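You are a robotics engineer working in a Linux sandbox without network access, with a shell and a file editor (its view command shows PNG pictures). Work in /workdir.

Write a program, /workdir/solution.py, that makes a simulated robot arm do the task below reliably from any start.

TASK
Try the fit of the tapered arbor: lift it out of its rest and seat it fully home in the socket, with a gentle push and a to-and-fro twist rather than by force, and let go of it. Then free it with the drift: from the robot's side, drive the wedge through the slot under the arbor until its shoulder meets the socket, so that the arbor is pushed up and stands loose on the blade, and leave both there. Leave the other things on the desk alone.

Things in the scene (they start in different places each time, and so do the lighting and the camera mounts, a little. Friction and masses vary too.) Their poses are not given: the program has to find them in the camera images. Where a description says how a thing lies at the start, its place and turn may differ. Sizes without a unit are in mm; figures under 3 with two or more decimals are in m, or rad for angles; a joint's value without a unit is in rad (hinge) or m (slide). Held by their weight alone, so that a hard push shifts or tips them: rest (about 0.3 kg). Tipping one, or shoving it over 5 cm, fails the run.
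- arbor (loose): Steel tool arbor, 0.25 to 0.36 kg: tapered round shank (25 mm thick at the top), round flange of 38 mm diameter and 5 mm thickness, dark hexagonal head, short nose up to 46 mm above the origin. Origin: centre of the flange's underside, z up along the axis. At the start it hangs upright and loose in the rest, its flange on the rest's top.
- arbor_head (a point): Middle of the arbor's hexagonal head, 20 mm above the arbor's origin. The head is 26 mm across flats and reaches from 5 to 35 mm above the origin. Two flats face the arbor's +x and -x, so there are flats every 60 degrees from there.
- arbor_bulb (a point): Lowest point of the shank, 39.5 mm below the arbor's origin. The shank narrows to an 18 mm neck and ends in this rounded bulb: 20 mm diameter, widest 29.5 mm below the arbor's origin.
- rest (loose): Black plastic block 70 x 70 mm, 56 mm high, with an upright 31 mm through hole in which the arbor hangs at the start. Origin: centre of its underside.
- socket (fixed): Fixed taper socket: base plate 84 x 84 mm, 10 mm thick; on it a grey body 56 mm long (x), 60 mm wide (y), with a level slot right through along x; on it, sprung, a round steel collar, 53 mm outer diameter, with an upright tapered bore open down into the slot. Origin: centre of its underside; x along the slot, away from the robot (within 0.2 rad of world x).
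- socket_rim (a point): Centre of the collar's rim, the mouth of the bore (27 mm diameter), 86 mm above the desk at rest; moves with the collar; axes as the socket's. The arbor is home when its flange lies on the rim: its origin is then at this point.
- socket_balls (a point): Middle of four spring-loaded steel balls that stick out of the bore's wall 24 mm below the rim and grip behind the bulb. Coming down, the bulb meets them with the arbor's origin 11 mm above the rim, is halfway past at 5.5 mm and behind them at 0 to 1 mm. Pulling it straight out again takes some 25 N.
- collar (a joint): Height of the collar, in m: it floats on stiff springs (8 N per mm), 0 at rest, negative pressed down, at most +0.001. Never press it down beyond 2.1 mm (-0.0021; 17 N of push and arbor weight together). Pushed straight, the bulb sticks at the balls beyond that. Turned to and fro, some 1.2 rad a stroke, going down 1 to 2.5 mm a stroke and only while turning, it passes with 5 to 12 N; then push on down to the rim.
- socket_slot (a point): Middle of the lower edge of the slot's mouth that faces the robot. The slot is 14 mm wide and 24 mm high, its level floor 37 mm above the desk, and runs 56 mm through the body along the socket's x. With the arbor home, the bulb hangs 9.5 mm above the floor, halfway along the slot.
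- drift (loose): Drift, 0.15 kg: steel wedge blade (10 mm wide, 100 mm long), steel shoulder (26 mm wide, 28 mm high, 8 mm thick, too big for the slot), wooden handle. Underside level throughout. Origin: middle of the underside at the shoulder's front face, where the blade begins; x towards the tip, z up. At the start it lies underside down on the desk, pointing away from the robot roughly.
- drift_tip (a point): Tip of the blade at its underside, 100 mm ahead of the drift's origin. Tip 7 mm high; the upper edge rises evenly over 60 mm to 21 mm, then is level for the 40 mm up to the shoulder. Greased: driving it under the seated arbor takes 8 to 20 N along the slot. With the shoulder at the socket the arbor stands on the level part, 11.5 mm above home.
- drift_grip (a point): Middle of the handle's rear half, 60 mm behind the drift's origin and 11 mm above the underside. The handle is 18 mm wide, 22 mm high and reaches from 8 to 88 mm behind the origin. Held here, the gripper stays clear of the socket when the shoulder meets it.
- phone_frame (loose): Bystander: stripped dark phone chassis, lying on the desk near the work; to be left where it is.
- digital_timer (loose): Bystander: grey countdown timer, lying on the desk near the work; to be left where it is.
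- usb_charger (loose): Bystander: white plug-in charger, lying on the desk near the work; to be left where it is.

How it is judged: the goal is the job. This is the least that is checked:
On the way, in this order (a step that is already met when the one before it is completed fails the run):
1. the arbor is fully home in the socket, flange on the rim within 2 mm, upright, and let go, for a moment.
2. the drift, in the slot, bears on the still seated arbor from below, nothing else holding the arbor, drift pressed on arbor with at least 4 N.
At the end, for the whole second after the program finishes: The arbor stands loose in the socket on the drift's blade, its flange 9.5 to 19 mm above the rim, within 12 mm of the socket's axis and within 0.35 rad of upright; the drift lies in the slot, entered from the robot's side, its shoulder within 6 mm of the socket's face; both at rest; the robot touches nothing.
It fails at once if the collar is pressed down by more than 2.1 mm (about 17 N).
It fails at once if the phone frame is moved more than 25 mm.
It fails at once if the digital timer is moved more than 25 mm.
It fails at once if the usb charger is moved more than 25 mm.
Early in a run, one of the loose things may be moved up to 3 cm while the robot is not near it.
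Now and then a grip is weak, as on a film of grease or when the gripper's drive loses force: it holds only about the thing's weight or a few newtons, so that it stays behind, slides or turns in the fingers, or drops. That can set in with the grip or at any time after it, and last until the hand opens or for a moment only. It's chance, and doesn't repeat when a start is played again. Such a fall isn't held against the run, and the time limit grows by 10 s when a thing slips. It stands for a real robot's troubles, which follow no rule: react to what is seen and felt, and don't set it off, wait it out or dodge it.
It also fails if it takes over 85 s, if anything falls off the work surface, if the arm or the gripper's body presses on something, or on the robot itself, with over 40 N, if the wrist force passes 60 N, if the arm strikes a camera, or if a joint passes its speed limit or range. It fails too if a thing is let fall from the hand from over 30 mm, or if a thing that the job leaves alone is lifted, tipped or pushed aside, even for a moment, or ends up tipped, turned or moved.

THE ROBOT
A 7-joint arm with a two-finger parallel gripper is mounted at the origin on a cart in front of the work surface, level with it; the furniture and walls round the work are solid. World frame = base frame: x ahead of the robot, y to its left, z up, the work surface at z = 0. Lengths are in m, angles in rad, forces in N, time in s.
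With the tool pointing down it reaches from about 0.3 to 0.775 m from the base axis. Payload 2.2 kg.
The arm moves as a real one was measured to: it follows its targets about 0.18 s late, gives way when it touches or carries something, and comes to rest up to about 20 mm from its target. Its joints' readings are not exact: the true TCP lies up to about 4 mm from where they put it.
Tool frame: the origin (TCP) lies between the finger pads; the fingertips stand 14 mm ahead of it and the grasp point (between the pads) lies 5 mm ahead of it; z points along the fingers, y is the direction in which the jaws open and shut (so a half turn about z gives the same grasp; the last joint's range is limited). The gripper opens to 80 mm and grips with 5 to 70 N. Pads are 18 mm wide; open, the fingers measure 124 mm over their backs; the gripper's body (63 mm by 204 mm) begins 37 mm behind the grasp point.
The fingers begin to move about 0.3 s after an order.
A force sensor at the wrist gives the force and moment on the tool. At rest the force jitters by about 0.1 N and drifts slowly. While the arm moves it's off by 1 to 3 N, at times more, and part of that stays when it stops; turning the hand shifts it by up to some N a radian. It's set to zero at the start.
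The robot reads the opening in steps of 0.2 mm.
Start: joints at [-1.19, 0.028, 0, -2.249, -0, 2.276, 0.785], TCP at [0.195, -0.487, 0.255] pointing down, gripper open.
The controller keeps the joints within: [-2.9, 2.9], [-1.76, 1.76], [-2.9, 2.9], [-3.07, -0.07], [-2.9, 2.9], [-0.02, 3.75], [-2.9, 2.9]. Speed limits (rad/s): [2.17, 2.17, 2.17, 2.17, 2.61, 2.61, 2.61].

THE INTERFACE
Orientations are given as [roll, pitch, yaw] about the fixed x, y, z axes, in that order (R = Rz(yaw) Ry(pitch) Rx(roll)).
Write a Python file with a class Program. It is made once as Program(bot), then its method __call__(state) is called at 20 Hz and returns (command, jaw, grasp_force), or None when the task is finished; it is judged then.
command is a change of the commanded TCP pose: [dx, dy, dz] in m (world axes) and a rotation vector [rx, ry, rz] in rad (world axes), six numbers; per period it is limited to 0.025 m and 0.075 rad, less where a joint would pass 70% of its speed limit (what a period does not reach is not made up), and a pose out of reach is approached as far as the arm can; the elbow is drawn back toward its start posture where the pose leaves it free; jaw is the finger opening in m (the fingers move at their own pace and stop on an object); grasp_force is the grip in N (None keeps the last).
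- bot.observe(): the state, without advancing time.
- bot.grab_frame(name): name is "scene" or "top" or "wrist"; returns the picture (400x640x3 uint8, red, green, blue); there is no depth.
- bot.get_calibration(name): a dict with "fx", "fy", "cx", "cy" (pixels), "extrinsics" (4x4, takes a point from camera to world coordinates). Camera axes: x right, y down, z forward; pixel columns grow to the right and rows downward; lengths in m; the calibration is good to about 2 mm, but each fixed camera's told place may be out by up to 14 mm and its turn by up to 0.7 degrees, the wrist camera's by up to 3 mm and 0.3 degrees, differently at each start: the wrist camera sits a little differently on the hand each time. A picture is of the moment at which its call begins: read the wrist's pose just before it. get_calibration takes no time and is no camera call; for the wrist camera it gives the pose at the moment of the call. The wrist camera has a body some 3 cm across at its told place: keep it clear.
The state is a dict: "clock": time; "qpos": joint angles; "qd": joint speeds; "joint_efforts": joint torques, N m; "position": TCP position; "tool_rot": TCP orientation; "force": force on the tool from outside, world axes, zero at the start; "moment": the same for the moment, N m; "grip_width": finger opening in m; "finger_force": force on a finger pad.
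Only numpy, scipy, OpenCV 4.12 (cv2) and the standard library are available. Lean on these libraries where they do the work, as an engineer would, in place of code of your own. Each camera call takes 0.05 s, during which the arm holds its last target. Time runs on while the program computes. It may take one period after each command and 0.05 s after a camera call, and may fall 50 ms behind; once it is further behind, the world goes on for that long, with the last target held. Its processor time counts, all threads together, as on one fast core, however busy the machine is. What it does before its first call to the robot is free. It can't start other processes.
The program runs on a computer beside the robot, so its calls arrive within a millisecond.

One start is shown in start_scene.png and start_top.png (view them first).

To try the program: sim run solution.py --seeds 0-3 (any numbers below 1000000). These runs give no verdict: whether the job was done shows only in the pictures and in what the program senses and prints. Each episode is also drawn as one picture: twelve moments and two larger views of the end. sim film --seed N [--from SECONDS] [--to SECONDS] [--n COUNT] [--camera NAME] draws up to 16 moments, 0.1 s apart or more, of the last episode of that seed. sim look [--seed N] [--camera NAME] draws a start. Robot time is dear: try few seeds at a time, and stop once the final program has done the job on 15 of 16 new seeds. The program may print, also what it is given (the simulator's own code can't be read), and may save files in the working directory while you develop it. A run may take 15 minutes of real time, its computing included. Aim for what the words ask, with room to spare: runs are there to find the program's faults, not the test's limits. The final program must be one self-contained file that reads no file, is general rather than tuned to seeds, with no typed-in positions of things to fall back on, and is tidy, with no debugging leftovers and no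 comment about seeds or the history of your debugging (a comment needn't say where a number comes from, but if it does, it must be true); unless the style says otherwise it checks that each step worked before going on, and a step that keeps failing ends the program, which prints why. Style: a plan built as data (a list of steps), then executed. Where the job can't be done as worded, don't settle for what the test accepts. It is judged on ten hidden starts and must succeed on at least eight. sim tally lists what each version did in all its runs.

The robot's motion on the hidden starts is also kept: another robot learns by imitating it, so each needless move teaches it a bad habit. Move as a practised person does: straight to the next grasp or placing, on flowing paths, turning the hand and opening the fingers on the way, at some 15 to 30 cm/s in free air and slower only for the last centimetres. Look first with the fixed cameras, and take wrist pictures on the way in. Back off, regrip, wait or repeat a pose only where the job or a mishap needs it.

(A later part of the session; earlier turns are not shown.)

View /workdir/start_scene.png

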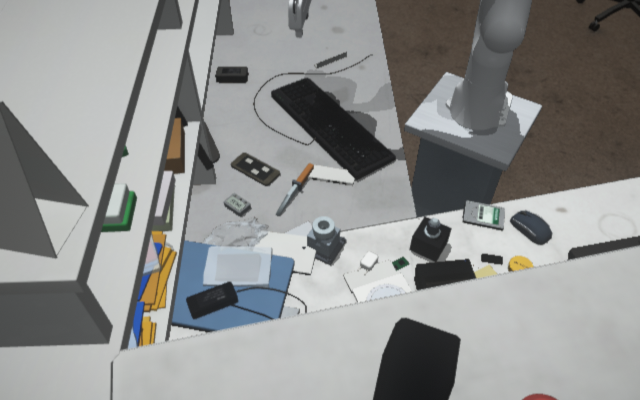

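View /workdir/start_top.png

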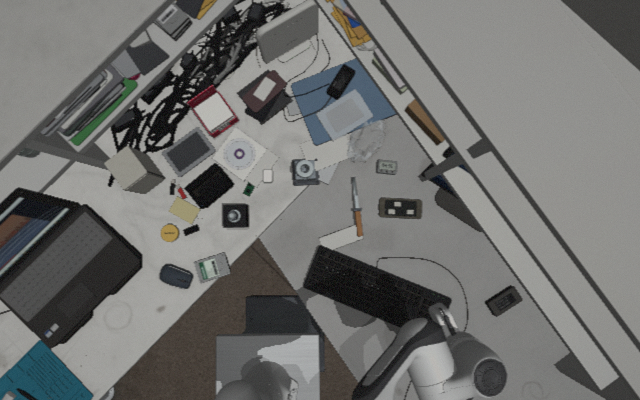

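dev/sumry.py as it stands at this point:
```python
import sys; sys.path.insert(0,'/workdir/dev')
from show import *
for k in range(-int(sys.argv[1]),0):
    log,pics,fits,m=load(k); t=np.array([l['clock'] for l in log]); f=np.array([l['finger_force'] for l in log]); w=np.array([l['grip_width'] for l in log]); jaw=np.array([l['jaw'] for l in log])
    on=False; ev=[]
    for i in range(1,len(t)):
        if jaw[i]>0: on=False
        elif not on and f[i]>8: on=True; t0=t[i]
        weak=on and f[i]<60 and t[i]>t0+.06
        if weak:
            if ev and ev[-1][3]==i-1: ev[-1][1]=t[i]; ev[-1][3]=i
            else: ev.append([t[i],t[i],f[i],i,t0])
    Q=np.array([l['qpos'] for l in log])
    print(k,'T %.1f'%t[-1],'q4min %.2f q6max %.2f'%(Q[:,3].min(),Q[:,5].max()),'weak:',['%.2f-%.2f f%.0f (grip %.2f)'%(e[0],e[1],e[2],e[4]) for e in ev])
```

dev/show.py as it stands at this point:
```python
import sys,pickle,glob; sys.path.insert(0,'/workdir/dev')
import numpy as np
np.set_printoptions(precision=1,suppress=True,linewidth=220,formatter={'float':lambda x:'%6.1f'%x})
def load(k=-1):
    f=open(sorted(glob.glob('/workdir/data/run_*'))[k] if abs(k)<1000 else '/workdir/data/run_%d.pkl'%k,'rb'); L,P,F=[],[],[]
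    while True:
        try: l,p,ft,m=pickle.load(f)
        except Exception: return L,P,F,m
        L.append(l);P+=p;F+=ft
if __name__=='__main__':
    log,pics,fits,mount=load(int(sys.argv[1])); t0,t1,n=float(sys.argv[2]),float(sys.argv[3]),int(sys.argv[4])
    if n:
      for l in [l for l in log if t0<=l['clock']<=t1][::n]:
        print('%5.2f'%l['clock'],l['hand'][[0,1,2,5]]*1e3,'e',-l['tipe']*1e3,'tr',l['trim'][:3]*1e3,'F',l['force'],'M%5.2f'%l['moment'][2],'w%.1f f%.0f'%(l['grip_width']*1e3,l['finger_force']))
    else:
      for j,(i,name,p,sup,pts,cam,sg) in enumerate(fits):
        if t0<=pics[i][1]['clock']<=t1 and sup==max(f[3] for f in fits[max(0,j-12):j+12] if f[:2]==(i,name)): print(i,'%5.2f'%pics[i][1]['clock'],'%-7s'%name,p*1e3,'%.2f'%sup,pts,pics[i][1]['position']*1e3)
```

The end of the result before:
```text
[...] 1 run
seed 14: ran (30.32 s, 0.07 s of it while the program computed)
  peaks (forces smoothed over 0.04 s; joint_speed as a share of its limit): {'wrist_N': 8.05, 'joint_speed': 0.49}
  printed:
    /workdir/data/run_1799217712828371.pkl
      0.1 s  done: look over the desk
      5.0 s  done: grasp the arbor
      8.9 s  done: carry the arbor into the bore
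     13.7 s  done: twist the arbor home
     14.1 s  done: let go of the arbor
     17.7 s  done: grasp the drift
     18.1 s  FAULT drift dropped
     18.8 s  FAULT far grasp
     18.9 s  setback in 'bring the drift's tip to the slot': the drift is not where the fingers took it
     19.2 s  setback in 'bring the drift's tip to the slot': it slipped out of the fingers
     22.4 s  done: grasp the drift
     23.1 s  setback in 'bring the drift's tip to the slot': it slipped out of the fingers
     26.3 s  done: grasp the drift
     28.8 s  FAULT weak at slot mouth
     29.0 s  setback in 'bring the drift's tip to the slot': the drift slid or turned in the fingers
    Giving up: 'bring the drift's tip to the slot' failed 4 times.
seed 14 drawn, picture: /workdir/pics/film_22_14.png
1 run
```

```bash
cd /workdir && python3 dev/sumry.py 2; python3 dev/show.py -1 17.6 24 2; python3 dev/show.py -1 17.6 30 0 | grep DRIFT; sim film --seed 14 --from 18 --to 30 --n 16 --camera wrist
```

```bash
cd /workdir && python3 dev/show.py -2 14 24.6 3; python3 dev/show.py -2 14 25 0
```

```text
-2 T 43.9 q4min -2.75 q6max 3.40 weak: ['5.22-7.67 f20 (grip 4.72)', '21.62-21.88 f28 (grip 19.73)']
-1 T 29.0 q4min -2.79 q6max 3.40 weak: ['18.77-19.18 f0 (grip 17.73)', '22.62-23.02 f17 (grip 22.43)']
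17.62 [ 540.8 -298.9   14.8  134.9] e [   0.7   -1.1    0.1   -4.2   -4.4   15.1] tr [   2.4   -1.6    4.1] F [   0.7    0.1    0.1] M-0.02 w24.3 f0
17.73 [ 541.1 -299.2   15.4  137.6] e [   0.8    0.9    1.5   -5.0   -6.0   17.8] tr [   2.2   -1.6    3.8] F [   0.8    0.5   -1.4] M-0.01 w17.5 f70
17.88 [ 541.0 -299.8   15.6  138.3] e [   0.8    0.4    1.7   -5.4   -6.3   18.4] tr [   1.9   -1.7    3.3] F [   0.2    0.3   -1.5] M-0.01 w17.5 f70
17.98 [ 541.2 -299.9   15.8  134.5] e [   1.0   -0.2    1.8   -4.0   -6.5   14.7] tr [   1.7   -1.7    2.8] F [   0.6    0.2   -1.4] M-0.01 w17.5 f70
18.12 [ 541.7 -299.6   18.3  126.3] e [   1.7   -0.9    1.4   -1.2   -8.7    6.4] tr [   1.2   -1.5    2.4] F [   1.5    0.2   -1.6] M-0.02 w17.5 f70
18.23 [ 541.6 -299.6   22.4  123.3] e [   1.6   -1.5   -0.8   -3.0  -10.5    3.4] tr [   0.9   -1.4    2.4] F [   1.2    0.2   -2.1] M-0.02 w17.5 f70
18.32 [ 541.0 -299.2   28.6  120.6] e [   1.3   -1.9    0.9   -6.7  -11.9    0.7] tr [   0.7   -1.1    2.4] F [   0.6   -0.6   -2.5] M-0.03 w17.5 f70
18.48 [ 538.5 -293.6   40.5  118.7] e [   1.8   -1.3   -2.2   -9.1  -13.4   -0.8] tr [   0.5   -1.0    2.7] F [   1.2   -0.1   -0.5] M-0.03 w17.5 f70
18.57 [ 535.6 -287.0   48.6  119.5] e [   3.7   -1.6   -1.1   -7.9  -13.4    0.4] tr [  -0.1   -0.7    3.0] F [   0.6    0.1   -0.3] M-0.05 w17.5 f70
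18.73 [ 526.2 -269.5   59.7  122.0] e [   4.8    0.8    1.3    3.7   -8.2    4.0] tr [  -0.5   -0.8    2.9] F [   0.9    0.8    0.8] M-0.00 w17.5 f70
18.82 [ 518.4 -257.7   65.8  125.3] e [   7.7   -3.2    0.8    6.9   -3.2    8.4] tr [  -1.1   -0.6    2.8] F [   1.2    0.0    0.1] M-0.02 w21.6 f0
18.93 [ 509.8 -244.7   71.1  124.0] e [   4.7    1.3    2.9    7.5   -2.3    7.5] tr [  -1.7   -0.5    2.6] F [   1.8   -1.1   -1.2] M-0.05 w21.6 f0
19.07 [ 495.4 -221.2   78.7  122.3] e [   6.2   -0.9    1.3    7.9   -2.5    6.4] tr [  -2.5   -0.5    2.4] F [   0.5    0.9   -0.6] M 0.05 w19.3 f0
19.18 [ 488.3 -213.1   82.1  124.4] e [   2.3    1.6    1.8    3.1    2.7    8.4] tr [  -3.4   -0.6    2.1] F [  -0.0    0.7    0.6] M 0.05 w10.7 f0
19.27 [ 485.7 -213.6   83.4  121.0] e [  -0.5    1.2    2.7    0.1    5.5    4.5] tr [  -3.3   -0.8    1.5] F [   1.6    0.7    0.8] M-0.00 w2.0 f0
19.38 [ 483.9 -218.4   82.9  116.7] e [  -3.7   -0.1    1.8   -3.7    8.3   -1.6] tr [  -2.8   -0.8    1.1] F [   0.4   -0.5   -0.3] M-0.05 w0.5 f0
19.48 [ 483.0 -220.8   82.8  113.9] e [  -5.4   -0.7    1.1   -5.0    9.2   -5.4] tr [  -1.6   -0.8    0.9] F [   0.7   -0.1    0.2] M-0.03 w0.5 f0
19.57 [ 483.7 -221.7   84.9  111.7] e [  -4.5   -1.9    0.8   -5.5    5.3   -7.6] tr [  -0.7   -0.5    0.7] F [   0.3    0.2   -0.7] M-0.02 w2.7 f0
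19.68 [ 486.1 -222.2   90.4  110.9] e [  -2.0   -2.8    1.0   -8.0   -3.3   -8.4] tr [  -0.2   -0.2    0.6] F [   0.8    0.1   -0.2] M-0.02 w11.3 f0
19.77 [ 488.3 -222.2   97.3  111.8] e [   0.3   -2.6    0.1   -7.4   -9.3   -7.5] tr [  -0.2    0.1    0.5] F [   0.8    0.3    0.1] M-0.02 w21.1 f0
19.93 [ 490.0 -222.3  106.4  114.3] e [   2.0   -2.0    0.1   -4.5  -11.4   -5.0] tr [  -0.8    0.6    0.5] F [   1.1    0.5    0.6] M-0.01 w36.1 f0
20.02 [ 490.3 -222.2  110.0  115.7] e [   2.2   -1.8    1.8   -4.1  -10.8   -3.6] tr [  -1.3    0.9    0.2] F [   0.8    0.4   -0.0] M-0.01 w39.5 f0
20.12 [ 490.0 -221.7  111.4  118.0] e [   1.8   -0.9    2.7   -3.4   -8.7   -1.3] tr [  -1.7    1.1   -0.4] F [   0.6    0.3    0.4] M-0.01 w40.0 f0
20.27 [ 488.1 -225.1  109.6  125.5] e [  -1.0   -1.5    0.6   -9.3    0.1    4.0] tr [  -1.7    1.3   -0.7] F [   0.7    0.4    0.1] M-0.00 w40.0 f0
20.38 [ 487.0 -230.2  106.7  130.2] e [  -4.0   -1.6   -1.0  -12.4    6.3    3.9] tr [  -1.1    1.5   -0.7] F [   0.3    1.0    0.2] M 0.02 w40.0 f0
20.52 [ 491.9 -243.6  101.1  132.4] e [  -4.2   -1.3   -0.7   -8.2   10.5   -7.4] tr [  -0.6    1.7   -0.5] F [   0.8    0.5   -0.0] M-0.02 w40.0 f0
20.62 [ 497.1 -253.8   96.4  130.2] e [  -4.6    3.6    1.9   -2.0   11.4  -25.2] tr [  -0.2    1.5   -0.6] F [   1.2   -0.2    0.8] M-0.00 w40.0 f0
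20.73 [ 502.6 -265.2   91.1  141.3] e [  -2.2    2.0    0.9    1.2    9.2  -22.5] tr [   0.1    1.3   -0.8] F [   0.9    1.0    0.4] M-0.00 w40.0 f0
20.88 [ 509.7 -285.0   80.2  161.9] e [  -3.4    6.5    2.4    4.0    7.8  -24.9] tr [   0.5    0.7   -1.1] F [   1.7   -0.1    0.1] M-0.05 w40.0 f0
20.98 [ 512.3 -294.9   71.6  172.3] e [  -3.9    5.8    1.4    5.0    6.4  -23.5] tr [   1.2   -0.1   -1.4] F [   1.3    0.0   -0.8] M-0.03 w40.0 f0
21.12 [ 515.4 -303.6   56.5  185.2] e [  -3.0    4.0   -1.2    9.5    5.3  -15.9] tr [   1.8   -0.6   -1.2] F [   0.8    0.2   -0.6] M-0.02 w40.0 f0
21.23 [ 516.9 -306.1   47.5  187.5] e [  -2.0    3.0    0.9   16.3    2.5  -12.6] tr [   2.1   -1.0   -1.3] F [   0.5    0.7    0.0] M-0.02 w40.0 f0
21.32 [ 517.6 -307.7   40.3  188.8] e [  -1.4    1.9   -1.4   21.3    1.5   -9.9] tr [   2.4   -1.3   -1.2] F [   1.1   -0.1   -0.1] M-0.02 w40.0 f0
21.48 [ 518.1 -308.9   31.0  189.3] e [  -1.1    1.0    0.5   23.6    0.4   -5.9] tr [   2.8   -1.5   -1.3] F [   0.5    0.0   -0.1] M-0.01 w40.0 f0
21.57 [ 518.9 -308.9   26.5  190.9] e [  -0.4    0.9    0.5   20.0    0.0   -3.6] tr [   2.9   -1.7   -1.4] F [   1.1    0.3   -0.6] M-0.02 w40.0 f0
21.73 [ 519.8 -308.5   20.1  195.4] e [   0.2    1.4   -0.5   11.1    0.1    2.1] tr [   2.9   -2.0   -1.2] F [   1.2    0.2    0.0] M-0.02 w40.0 f0
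21.82 [ 520.2 -308.1   16.8  197.8] e [   0.3    2.0   -0.1    8.0   -1.6    6.0] tr [   2.8   -2.3   -1.2] F [   1.0    0.5   -0.1] M-0.02 w40.0 f0
21.93 [ 520.3 -308.4   14.9  200.3] e [   0.3    2.0   -1.1    4.8   -0.9    9.2] tr [   2.7   -2.6   -1.0] F [   1.1    0.3   -0.2] M-0.01 w40.0 f0
22.02 [ 520.3 -308.9   14.2  202.6] e [   0.1    1.8   -0.6    2.0   -2.1   12.6] tr [   2.7   -2.9   -0.8] F [   0.9    0.4    0.0] M-0.02 w40.0 f0
22.12 [ 520.6 -309.2   14.1  203.9] e [   0.3    1.6   -0.3    0.2   -3.8   14.1] tr [   2.6   -3.2   -0.8] F [   0.8    0.4   -0.1] M-0.01 w40.0 f0
22.23 [ 520.7 -309.5   14.2  204.6] e [   0.4    1.3   -0.1   -0.9   -4.7   14.7] tr [   2.5   -3.5   -0.7] F [   0.7    0.4    0.1] M-0.02 w33.8 f0
22.32 [ 520.5 -309.9   14.1  204.9] e [   0.3    0.8   -0.2   -1.7   -4.9   14.8] tr [   2.4   -3.6   -0.7] F [   1.0    0.1    0.2] M-0.01 w24.3 f0
22.43 [ 520.5 -310.1   14.0  205.2] e [   0.2    0.9   -0.2   -2.3   -4.6   15.1] tr [   2.4   -3.8   -0.6] F [   0.5    0.8    1.1] M 0.03 w17.7 f70
22.57 [ 520.5 -310.1   14.0  204.8] e [   0.2    0.8   -0.3   -2.3   -4.5   14.7] tr [   2.3   -4.0   -0.5] F [  -0.1    1.0    1.4] M 0.09 w17.7 f70
22.68 [ 520.5 -310.1   14.1  202.6] e [   0.3    0.5   -0.5   -1.6   -4.4   12.6] tr [   2.3   -4.1   -0.4] F [   0.8    0.7   -0.6] M 0.06 w17.9 f6
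22.82 [ 521.3 -311.4   17.1  197.8] e [   1.3   -1.8   -0.3   -4.3   -6.1    7.8] tr [   2.0   -3.8   -0.3] F [   1.1    0.6   -0.6] M 0.05 w17.9 f5
22.93 [ 521.7 -312.7   21.7  196.3] e [   1.9   -3.7   -2.1   -9.9   -7.5    6.2] tr [   1.7   -3.4   -0.1] F [   1.0    0.5   -1.1] M 0.03 w17.9 f5
23.02 [ 521.6 -313.0   28.2  194.3] e [   1.9   -4.9   -0.2  -16.0   -8.3    4.3] tr [   1.4   -2.8    0.1] F [   1.1   -0.2   -0.8] M-0.04 w17.9 f5
23.18 [ 520.1 -307.5   40.5  193.5] e [   3.1   -4.5   -3.1  -22.2   -8.2    6.2] tr [   0.9   -2.3    0.6] F [   1.0    0.0   -0.2] M-0.03 w3.2 f0
23.27 [ 518.2 -301.6   47.6  193.6] e [   5.2   -5.3   -3.4  -21.8   -6.2   10.5] tr [  -0.1   -1.5    1.3] F [   0.1    0.8    0.1] M 0.01 w0.5 f0
23.38 [ 516.7 -298.5   53.5  193.7] e [   3.6   -2.0    1.3  -18.3   -1.7   10.6] tr [  -1.0   -1.0    1.2] F [   1.0    0.1    0.4] M-0.01 w0.5 f0
23.48 [ 515.4 -297.8   59.0  192.8] e [   2.2   -1.1    3.5  -14.8    0.9    9.7] tr [  -1.5   -0.9    0.6] F [   0.6    0.5   -0.1] M 0.00 w2.7 f0
23.57 [ 514.2 -298.1   65.0  191.4] e [   1.1   -1.4    2.7  -11.4    1.8    8.3] tr [  -1.7   -0.7    0.2] F [   1.6    0.2   -0.4] M-0.02 w11.3 f0
23.68 [ 513.5 -298.8   72.5  189.5] e [   0.4   -2.2   -0.0   -8.1    1.6    6.4] tr [  -1.7   -0.5    0.1] F [   1.1    0.4   -0.5] M-0.03 w21.1 f0
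23.77 [ 513.4 -299.3   81.7  187.3] e [   0.3   -2.8   -2.4   -5.2    0.7    4.2] tr [  -1.8   -0.3    0.3] F [   1.0   -0.1   -0.3] M-0.02 w31.1 f0
23.88 [ 513.6 -299.4   91.8  185.9] e [   0.6   -3.0   -3.4   -3.5   -0.0    2.9] tr [  -1.8   -0.0    0.8] F [   0.8   -0.2    1.1] M-0.01 w38.6 f0
23.98 [ 513.7 -299.0  100.8  185.5] e [   0.6   -2.7   -2.9   -3.4   -0.0    2.4] tr [  -1.9    0.4    1.3] F [   0.6   -0.1   -0.1] M-0.02 w39.7 f0
35 17.73 DRIFT   [  39.2   -0.3  -34.2    0.0  406.0   -0.9] 0.63 328 [ 539.2 -299.4   20.0]
36 18.02 DRIFT   [  39.2   -0.3  -34.4    0.0  403.4   -0.9] 0.64 340 [ 539.5 -300.1   20.7]
37 18.32 DRIFT   [  39.2   -0.3  -34.3    0.0  403.2   -0.9] 0.65 341 [ 539.1 -299.4   33.2]
38 18.62 DRIFT   [  25.1   -0.3  -44.9   -0.3  723.8   -1.1] 0.19 237 [ 531.2 -282.4   57.0]
39 18.93 DRIFT   [  20.7   -0.3  -48.2   -0.6  849.2   -1.3] 0.09 235 [ 507.9 -245.0   75.7]
40 19.82 DRIFT   [ 585.8 -296.1   -2.3    0.0  -20.8  199.0] 0.59 442 [ 487.1 -222.4  105.3]
41 20.12 DRIFT   [ 585.3 -296.0   -2.3    0.0  -20.8  201.5] 0.64 451 [ 488.0 -222.0  116.0]
42 20.43 DRIFT   [ 586.0 -296.4   -2.8   -0.0  -28.0  203.0] 0.64 440 [ 485.8 -234.1  109.6]
43 20.73 DRIFT   [ 585.9 -295.8   -1.4   -0.0  -15.7  194.7] 0.67 442 [ 500.7 -265.5   95.7]
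44 21.02 DRIFT   [ 586.6 -295.5   -0.4    0.0  -15.8  193.3] 0.73 426 [ 511.5 -299.0   71.4]
45 21.32 DRIFT   [ 586.7 -295.8   -0.9    0.0   -3.6  189.5] 0.74 395 [ 515.6 -308.2   44.8]
46 21.62 DRIFT   [ 586.7 -295.9   -1.0    0.0    0.2  190.1] 0.72 379 [ 517.3 -309.3   28.9]
47 22.43 DRIFT   [  56.7   -0.0  -40.4    0.0  404.6    2.7] 0.65 345 [ 518.6 -310.5   18.6]
48 22.73 DRIFT   [  57.2   -0.0  -39.2    0.0  384.2    2.7] 0.68 344 [ 518.7 -310.7   19.0]
49 23.02 DRIFT   [  47.9   -0.0  -51.4    0.6  499.0    3.0] 0.34 225 [ 519.6 -313.3   32.8]
50 23.98 DRIFT   [ 586.5 -300.8   -1.5    0.0   -4.2  187.8] 0.71 458 [ 511.7 -299.4  105.4]
51 24.27 DRIFT   [ 586.2 -300.8   -1.0    0.0   -4.2  188.9] 0.72 457 [ 510.2 -297.3  115.7]
52 24.57 DRIFT   [ 586.2 -301.0   -1.3    0.0   -6.0  189.1] 0.71 455 [ 507.4 -298.1  104.6]
53 24.88 DRIFT   [ 586.7 -300.8   -0.9    0.0   -8.7  188.8] 0.74 433 [ 511.9 -302.1   80.8]
54 25.18 DRIFT   [ 587.2 -300.8   -0.9    0.0   -5.3  187.5] 0.75 397 [ 514.6 -307.4   50.4]
55 25.48 DRIFT   [ 587.3 -300.9   -1.2    0.0    3.2  186.2] 0.75 378 [ 516.9 -311.0   29.9]
56 26.27 DRIFT   [  55.8   -0.6  -40.2    0.0  405.8   -8.3] 0.70 344 [ 519.4 -313.5   18.7]
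57 26.57 DRIFT   [  55.8   -0.6  -40.2    0.0  404.7   -8.3] 0.70 342 [ 519.5 -313.7   19.0]
58 26.88 DRIFT   [  55.8   -0.6  -40.2    0.0  404.9   -8.3] 0.71 343 [ 520.2 -316.6   30.7]
59 27.18 DRIFT   [  55.8   -0.6  -40.2    0.0  404.9   -8.3] 0.70 343 [ 512.9 -299.4   53.1]
60 27.48 DRIFT   [  55.8   -0.6  -40.2    0.0  404.8   -8.3] 0.70 342 [ 493.0 -259.2   73.5]
61 27.77 DRIFT   [  55.8   -0.6  -40.2    0.0  405.1   -8.3] 0.69 342 [ 468.0 -212.0   88.5]
62 28.07 DRIFT   [  55.8   -0.6  -40.2    0.0  405.3   -8.3] 0.68 343 [ 448.6 -171.4   99.4]
63 28.38 DRIFT   [  55.8   -0.6  -40.1    0.0  404.6   -8.3] 0.68 343 [ 438.8 -143.3   96.1]
64 28.68 DRIFT   [  55.8   -0.6  -40.1    0.0  406.0   -8.3] 0.67 343 [ 439.8 -124.0   84.0]
65 28.98 DRIFT   [  39.5   -0.6  -57.3   -3.2  731.1  -10.0] 0.53 241 [ 446.1 -116.8   72.4]
picture: /workdir/pics/part_3_14.png
```

```text
14.03 [ 678.1  -66.2  116.6 -243.1] e [  -0.4   -0.7   -2.4   17.5    6.5  -12.2] tr [   4.8   -0.3   -3.8] F [   0.1   -2.6   -0.1] M 0.00 w25.7 f70
14.18 [ 678.1  -66.5  116.5  -41.1] e [  -0.4   -0.9   -2.5   16.0    3.0  -17.2] tr [   4.9   -0.5   -4.8] F [   0.7   -2.4    0.2] M 0.03 w25.7 f70
14.32 [ 678.1  -66.7  116.4  165.4] e [  -0.3   -1.0   -2.6   13.1   -0.2  -17.8] tr [   5.3   -0.7   -6.2] F [   1.7   -2.8   -0.5] M 0.01 w25.9 f70
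14.47 [ 678.2  -66.9  116.3  371.4] e [  -0.2   -1.2   -2.7   10.1   -2.6  -18.7] tr [   6.4   -0.9   -7.5] F [   3.3   -3.2    0.1] M 0.03 w25.9 f70
14.62 [ 678.3  -67.1  116.1  541.6] e [  -0.1   -1.4   -2.9    8.1   -4.9  -37.0] tr [   7.6   -1.1   -8.8] F [   4.0   -3.2    0.8] M 0.07 w25.9 f70
14.82 [ 678.4  -67.2  115.9  588.6] e [   0.1   -1.5   -3.1    7.9   -5.7  -21.1] tr [   8.7   -1.3   -8.8] F [   2.5   -3.3    2.0] M 0.10 w25.9 f70
14.97 [ 678.5  -67.3  115.6  514.4] e [   0.1   -1.6   -3.4    6.7   -3.2    8.2] tr [   9.1   -1.1   -8.9] F [   1.7   -1.8    3.4] M 0.25 w25.9 f70
15.12 [ 679.2  -66.6  115.3  338.9] e [   0.8   -1.0   -3.7    2.7    0.9   37.1] tr [   9.0   -1.1   -9.0] F [   1.1   -2.3    3.5] M 0.22 w26.1 f70
15.28 [ 679.8  -66.2  115.1  138.9] e [   1.3   -0.5   -3.9   -2.0    3.0   44.1] tr [   8.7   -1.3   -9.3] F [   1.1   -2.2    3.8] M 0.21 w26.1 f70
15.43 [ 680.1  -66.1  115.0  -67.3] e [   1.5   -0.5   -4.0   -4.2    2.3   44.8] tr [   8.2   -1.3   -9.5] F [   0.8   -1.3    3.8] M 0.20 w26.1 f70
15.57 [ 680.2  -66.3  115.1 -274.6] e [   1.6   -0.6   -3.9   -4.8    0.7   44.6] tr [   7.6   -1.3  -10.2] F [  -0.5   -1.5    2.5] M 0.18 w26.1 f70
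15.72 [ 680.2  -66.4  115.1 -466.7] e [   1.6   -0.7   -3.8   -5.5   -1.2   54.7] tr [   6.9   -1.2  -11.5] F [   0.5   -0.8    2.7] M 0.12 w26.1 f70
15.88 [ 680.2  -66.3  115.1 -561.4] e [   1.5   -0.7   -3.9   -7.0   -2.9   76.1] tr [   6.2   -1.0  -12.3] F [  -0.3   -0.7    3.4] M 0.05 w26.1 f70
16.07 [ 680.7  -66.2  115.0 -529.9] e [   2.1   -0.5   -4.0   -5.9   -4.5  -23.8] tr [   5.2   -0.8  -12.6] F [   0.6   -1.8    2.9] M-0.10 w25.9 f70
16.23 [ 681.0  -66.1  114.5 -384.5] e [   2.3   -0.4   -4.4   -1.0   -2.9  -13.6] tr [   4.5   -1.1  -13.4] F [   0.6   -2.2    4.0] M-0.11 w26.1 f70
16.38 [ 681.1  -66.3  114.2 -191.1] e [   2.0   -0.7   -4.8    3.8   -2.4  -27.2] tr [   4.0   -1.1  -13.9] F [   1.8   -1.6    4.7] M-0.10 w26.3 f70
16.52 [ 681.1  -66.3  114.2   13.2] e [   1.7   -0.7   -4.8    4.8   -3.3  -29.9] tr [   3.7   -1.1  -14.8] F [   1.3   -1.3    3.3] M-0.07 w26.6 f70
16.68 [ 681.2  -65.8  114.1  220.4] e [   1.7   -0.4   -4.9    2.8   -4.4  -29.7] tr [   3.8   -1.2  -15.6] F [   2.8   -1.8    4.7] M-0.07 w26.6 f70
16.82 [ 681.2  -65.3  113.9  422.9] e [   1.9   -0.1   -5.1    0.6   -5.0  -33.6] tr [   3.9   -1.5  -16.4] F [   2.5   -2.2    4.0] M-0.03 w26.6 f70
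16.98 [ 681.2  -65.3  113.5  561.1] e [   1.9   -0.2   -5.4    0.5   -6.0  -56.3] tr [   4.3   -1.9  -17.0] F [   3.8   -2.5    4.7] M 0.03 w27.0 f70
17.18 [ 681.1  -65.5  113.5  570.4] e [   1.9   -0.4   -5.5    0.6   -6.1    5.9] tr [   4.6   -2.1  -17.0] F [   2.7   -1.7    4.5] M 0.16 w27.0 f70
17.32 [ 680.8  -66.1  112.8  451.8] e [   1.4   -0.9   -6.2    2.4   -4.5   11.9] tr [   4.4   -1.8  -17.3] F [   1.5   -0.6    5.5] M 0.22 w26.1 f70
17.48 [ 680.4  -65.8  111.7  267.6] e [   0.8   -0.4   -7.3    3.1   -0.9   34.7] tr [   4.5   -1.8  -16.9] F [   1.7   -1.8    5.1] M 0.23 w27.7 f70
17.62 [ 680.3  -65.8  111.2   65.4] e [   0.0   -0.1   -0.2    1.5    1.1   39.6] tr [   3.6    0.0    7.0] F [   1.3   -2.1    4.4] M 0.15 w27.0 f70
17.77 [ 680.7  -65.4  111.8  -25.0] e [   0.5    0.3    0.4   -4.3    1.3   63.0] tr [   3.5   -0.0    6.9] F [  -0.2   -2.2    1.3] M 0.21 w27.0 f70
17.93 [ 680.7  -65.9  111.8  -60.6] e [   0.4   -0.2    0.4   -3.1    1.1   27.4] tr [   3.3   -0.0    6.8] F [   1.1   -2.2    0.1] M 0.06 w33.1 f0
18.12 [ 680.5  -67.6  111.8  -84.9] e [   0.3   -1.9    0.4   -2.3    1.0    3.1] tr [   3.2    0.5    6.6] F [   1.3   -2.2    0.3] M 0.05 w45.6 f0
18.27 [ 680.5  -67.6  111.8  -89.2] e [   0.2   -1.9    0.4   -2.2    1.0   -1.2] tr [   3.1    0.9    6.4] F [   1.1   -2.2    0.1] M 0.07 w46.1 f0
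18.48 [ 680.6  -67.2  111.8  -88.4] e [   0.1   -1.5    0.2   -2.2    0.5  -25.7] tr [   3.0    1.5    6.3] F [   1.1   -2.2    0.1] M 0.05 w49.9 f0
18.62 [ 681.7  -65.6  112.8  -40.1] e [   0.8    0.1    0.7   -1.0   -2.6  -27.7] tr [   2.9    1.7    6.2] F [   1.4   -2.5   -0.3] M 0.05 w49.9 f0
18.82 [ 684.4  -62.0  116.5   68.3] e [   2.6    3.7    3.0    3.0   -6.3  -59.9] tr [   1.9    0.7    5.1] F [   1.7   -2.5    0.3] M 0.07 w49.9 f0
19.02 [ 684.5  -62.9  116.5  137.7] e [   2.3    2.9    2.5    1.6   -4.2  -40.8] tr [   0.7   -0.4    3.8] F [   2.0   -3.0   -0.0] M 0.10 w49.9 f0
19.18 [ 684.0  -64.4  115.3  157.2] e [   1.8    1.4    1.2    1.1   -2.4  -26.9] tr [   0.1   -0.9    3.3] F [   1.6   -2.3   -0.1] M 0.08 w49.9 f0
19.32 [ 683.6  -65.3  114.8  174.3] e [   1.3    0.5    0.6    0.6   -1.3  -12.2] tr [  -0.5   -1.1    3.0] F [   1.8   -2.4    0.4] M 0.08 w49.9 f0
19.48 [ 682.7  -65.7  113.9  188.5] e [   0.4    0.2   -0.4    0.9    0.6   -6.0] tr [  -0.7   -1.2    3.0] F [   1.8   -2.4    0.3] M 0.07 w47.9 f0
19.62 [ 681.9  -65.6  113.1  196.7] e [  -0.5    0.3   -1.4    1.5    2.5   -3.4] tr [  -0.6   -1.2    3.4] F [   2.0   -2.1    0.1] M 0.07 w34.3 f0
19.82 [ 681.8  -65.7  113.0  200.3] e [  -0.7    0.2   -1.5    1.5    2.8   -0.2] tr [  -0.1   -1.3    3.4] F [   2.2   -2.4    1.0] M 0.05 w25.7 f70
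19.98 [ 681.8  -65.8  113.0  200.4] e [  -0.5    0.2   -1.4    1.4    6.2    2.8] tr [   0.2   -1.3    2.9] F [   2.0   -1.7    1.1] M 0.06 w25.7 f70
20.12 [ 681.4  -65.6  112.7  181.7] e [   0.3    0.3   -1.3   -2.5   12.6   20.0] tr [  -0.5   -1.0    2.9] F [  -1.4   -2.1    3.2] M 0.24 w25.7 f70
20.27 [ 679.5  -65.8  112.9   62.9] e [   0.6   -0.1   -0.4   -0.1   18.3   33.0] tr [  -1.6   -0.7    3.1] F [   0.1    0.0    2.6] M 0.24 w25.7 f70
20.43 [ 677.9  -65.3  113.0 -121.0] e [  -0.2    0.2    0.1    0.7   11.6   47.6] tr [  -2.0   -0.4    2.6] F [   1.6   -2.3    1.0] M 0.22 w25.7 f70
20.57 [ 677.4  -64.5  113.2 -322.7] e [  -0.7    1.0    0.2   -3.2    1.2   52.9] tr [  -1.7   -0.2    1.7] F [   2.5   -1.0    0.7] M 0.18 w25.7 f70
20.73 [ 677.1  -63.8  113.8 -496.7] e [  -1.1    1.6    0.9   -4.1   -5.4   69.8] tr [  -1.1   -0.3   -0.4] F [   3.5   -1.9   -0.8] M 0.11 w25.7 f70
20.88 [ 677.0  -63.7  113.9 -549.8] e [  -1.2    1.7    1.0   -3.2   -7.8   80.3] tr [  -0.3   -0.4   -3.1] F [   3.0   -0.3   -0.7] M 0.07 w25.7 f70
21.02 [ 677.1  -63.7  113.4 -487.2] e [  -1.1    1.7    0.5   -3.4   -5.8   18.6] tr [   0.3   -0.6   -5.2] F [   1.8   -1.9    2.4] M-0.12 w25.7 f70
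21.18 [ 677.3  -64.7  112.5 -321.5] e [  -0.8    0.8   -0.5    3.9    0.3  -19.7] tr [   0.2   -0.5   -5.3] F [   0.6   -0.5    6.1] M-0.07 w25.7 f70
21.32 [ 677.2  -65.4  112.2 -122.5] e [  -0.8    0.2   -0.7    8.0    1.9  -27.7] tr [   0.4   -0.2   -5.3] F [   2.0   -1.0    5.1] M-0.09 w25.7 f70
21.48 [ 677.2  -65.7  112.4   83.5] e [  -0.8    0.1   -0.5    5.9   -1.1  -28.7] tr [   0.5   -0.1   -5.7] F [   1.9   -1.8    2.7] M-0.06 w25.7 f70
21.62 [ 676.9  -65.8  112.2  292.0] e [  -1.0    0.1   -0.7    0.5   -5.4  -27.2] tr [   0.9   -0.3   -7.4] F [   1.6   -3.0    2.3] M-0.00 w25.9 f28
21.77 [ 676.1  -66.1  110.6  483.5] e [  -1.9   -0.1   -2.3   -4.8   -8.1  -37.9] tr [   1.5   -0.4   -8.5] F [   2.9   -3.5    2.1] M-0.01 w25.9 f23
21.98 [ 674.7  -67.5  108.0  578.6] e [  -3.4   -1.4   -4.9   -5.0   -6.6  -56.0] tr [   3.5   -0.4   -8.7] F [   3.6   -4.0    2.8] M 0.03 w25.4 f70
22.12 [ 674.6  -67.6  107.9  549.1] e [  -3.4   -1.6   -5.1   -3.1   -5.8   20.2] tr [   5.0   -0.1   -9.1] F [   2.6   -2.7    3.4] M 0.32 w25.4 f70
22.27 [ 675.1  -66.9  107.3  397.6] e [  -2.6   -1.0   -5.6    1.4    0.6   26.7] tr [   5.8    0.3   -9.6] F [  -0.2   -2.2    6.7] M 0.27 w25.4 f70
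22.43 [ 675.1  -65.9  107.0  203.0] e [  -1.6    0.0   -5.9    2.4    8.2   39.2] tr [   5.6    0.3   -9.3] F [  -1.1   -2.0    5.4] M 0.26 w25.4 f70
22.57 [ 675.2  -64.8  106.7   -1.9] e [  -1.0    0.8   -6.2    1.4   12.5   41.2] tr [   5.2    0.3   -9.6] F [  -0.3   -1.6    5.1] M 0.22 w25.4 f70
22.73 [ 675.3  -63.7  106.9 -208.5] e [  -0.9    1.4   -6.0   -0.6   12.0   41.6] tr [   4.9    0.3  -10.9] F [   0.7   -1.1    1.4] M 0.21 w25.4 f70
22.88 [ 675.3  -62.7  106.6 -410.7] e [  -1.1    1.9   -6.4   -2.1    8.0   45.9] tr [   4.8    0.2  -12.7] F [   0.8   -1.5    2.6] M 0.19 w25.4 f70
23.02 [ 675.3  -61.8  106.2 -548.8] e [  -1.3    2.4   -6.7   -3.7    2.4   68.5] tr [   4.7    0.0  -14.3] F [  -0.1   -0.6    2.8] M 0.14 w25.4 f70
23.23 [ 675.5  -61.7  106.0 -554.7] e [  -1.1    2.7   -6.9   -3.9    0.9    9.8] tr [   3.8   -0.2  -14.3] F [  -2.0   -0.9    3.8] M-0.12 w25.4 f70
23.38 [ 675.8  -62.6  105.2 -447.3] e [  -0.6    2.1   -7.8   -1.0    3.5   -7.5] tr [   2.7   -0.6  -15.1] F [  -2.9   -0.8    6.1] M-0.12 w25.4 f70
23.52 [ 675.6  -64.0  103.7 -260.4] e [  -0.4    1.1   -9.3    6.0    8.1  -27.5] tr [   1.4   -0.5  -14.9] F [  -2.3   -0.6    7.0] M-0.02 w25.4 f70
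23.68 [ 674.5  -65.0  101.6  -57.0] e [  -0.9    0.7  -11.4    9.8    5.2  -31.1] tr [   0.7   -0.4  -13.7] F [   0.9   -1.7    1.5] M 0.02 w25.4 f70
23.88 [ 674.1  -65.9  100.1  195.0] e [  -1.2    0.7  -12.8    8.3   -5.1  -55.1] tr [   1.8   -0.5  -15.2] F [   2.6   -2.1    0.1] M-0.04 w25.4 f70
24.02 [ 674.0  -66.4  100.0  354.3] e [  -1.4    0.5  -12.9    0.9   -9.1  -28.0] tr [   2.9   -0.7  -17.0] F [   5.3   -2.6    0.0] M-0.06 w25.4 f70
24.18 [ 674.1  -67.0  100.0  479.7] e [  -1.5    0.4  -13.0   -4.6  -13.2  -43.9] tr [   4.6   -0.8  -18.6] F [   4.2   -2.5    1.0] M-0.04 w25.4 f70
24.32 [ 674.4  -67.1   99.7  532.5] e [  -1.3    0.4  -13.3   -8.0  -14.3  -36.7] tr [   5.7   -1.0  -19.6] F [   3.4   -2.8    3.0] M-0.01 w25.4 f70
24.48 [ 674.5  -67.2   99.6  553.0] e [  -1.2    0.3  -13.3   -8.0  -11.6  -18.0] tr [   6.5   -1.2  -20.3] F [   2.8   -3.0    3.2] M-0.00 w25.4 f70
28 14.68 ARBOR   [  -0.1   -0.2  -20.7    0.0    5.0   -1.6] 0.39 376 [ 678.3  -67.2  121.0]
29 15.88 ARBOR   [  -1.1   -0.3  -21.2    0.0    5.0   11.2] 0.29 390 [ 680.2  -66.3  120.1]
30 16.98 ARBOR   [  -1.3   -0.4  -21.7    0.0    5.0  -11.4] 0.25 394 [ 681.1  -65.4  118.5]
31 18.02 ARBOR   [ 680.2  -66.0   92.1    1.2    8.4  223.6] 0.34 103 [ 680.6  -67.0  116.8]
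31 18.02 ARBOR   [ 680.5  -65.8   94.1   12.7   83.8  182.7] 0.50 420 [ 680.6  -67.0  116.8]
32 18.32 ARBOR   [ 680.7  -65.9   94.2    7.4   84.7  174.7] 0.53 102 [ 680.5  -67.6  116.8]
33 18.62 ARBOR   [ 680.5  -65.9   94.2   12.9   86.4  183.6] 0.51 422 [ 681.6  -65.6  117.8]
34 18.93 ARBOR   [ 680.7  -66.2   94.6    7.6   90.1  200.5] 0.48 437 [ 684.8  -62.0  122.1]
35 19.73 ARBOR   [  -1.0   -0.2  -18.4    0.0   88.2   -6.7] 0.40 371 [ 681.7  -65.7  117.9]
36 21.88 ARBOR   [   1.2   -0.2  -15.2    0.0   88.2  -13.8] 0.41 371 [ 674.8  -67.3  114.1]
37 23.07 ARBOR   [   2.1   -0.1  -13.9    0.0   88.2  -11.6] 0.37 380 [ 675.0  -61.4  111.1]
38 23.73 ARBOR   [   2.2   -0.1  -13.8    0.0   88.2  -15.3] 0.41 375 [ 673.7  -65.2  105.9]
39 24.57 DRIFT   [ 522.4 -317.9    0.0    0.0    0.0  273.7] 0.79 300 [ 674.2  -67.6  104.6]
40 24.98 ARBOR   [ 677.8  -65.9   86.1    0.0    0.0  558.6] 0.47 418 [ 674.1  -67.8  104.9]
40 24.98 SOCKET  [ 679.0  -66.0   -0.6    0.0    0.0 -127.8] 0.30 306 [ 674.1  -67.8  104.9]
```

View /workdir/pics/part_3_14.png

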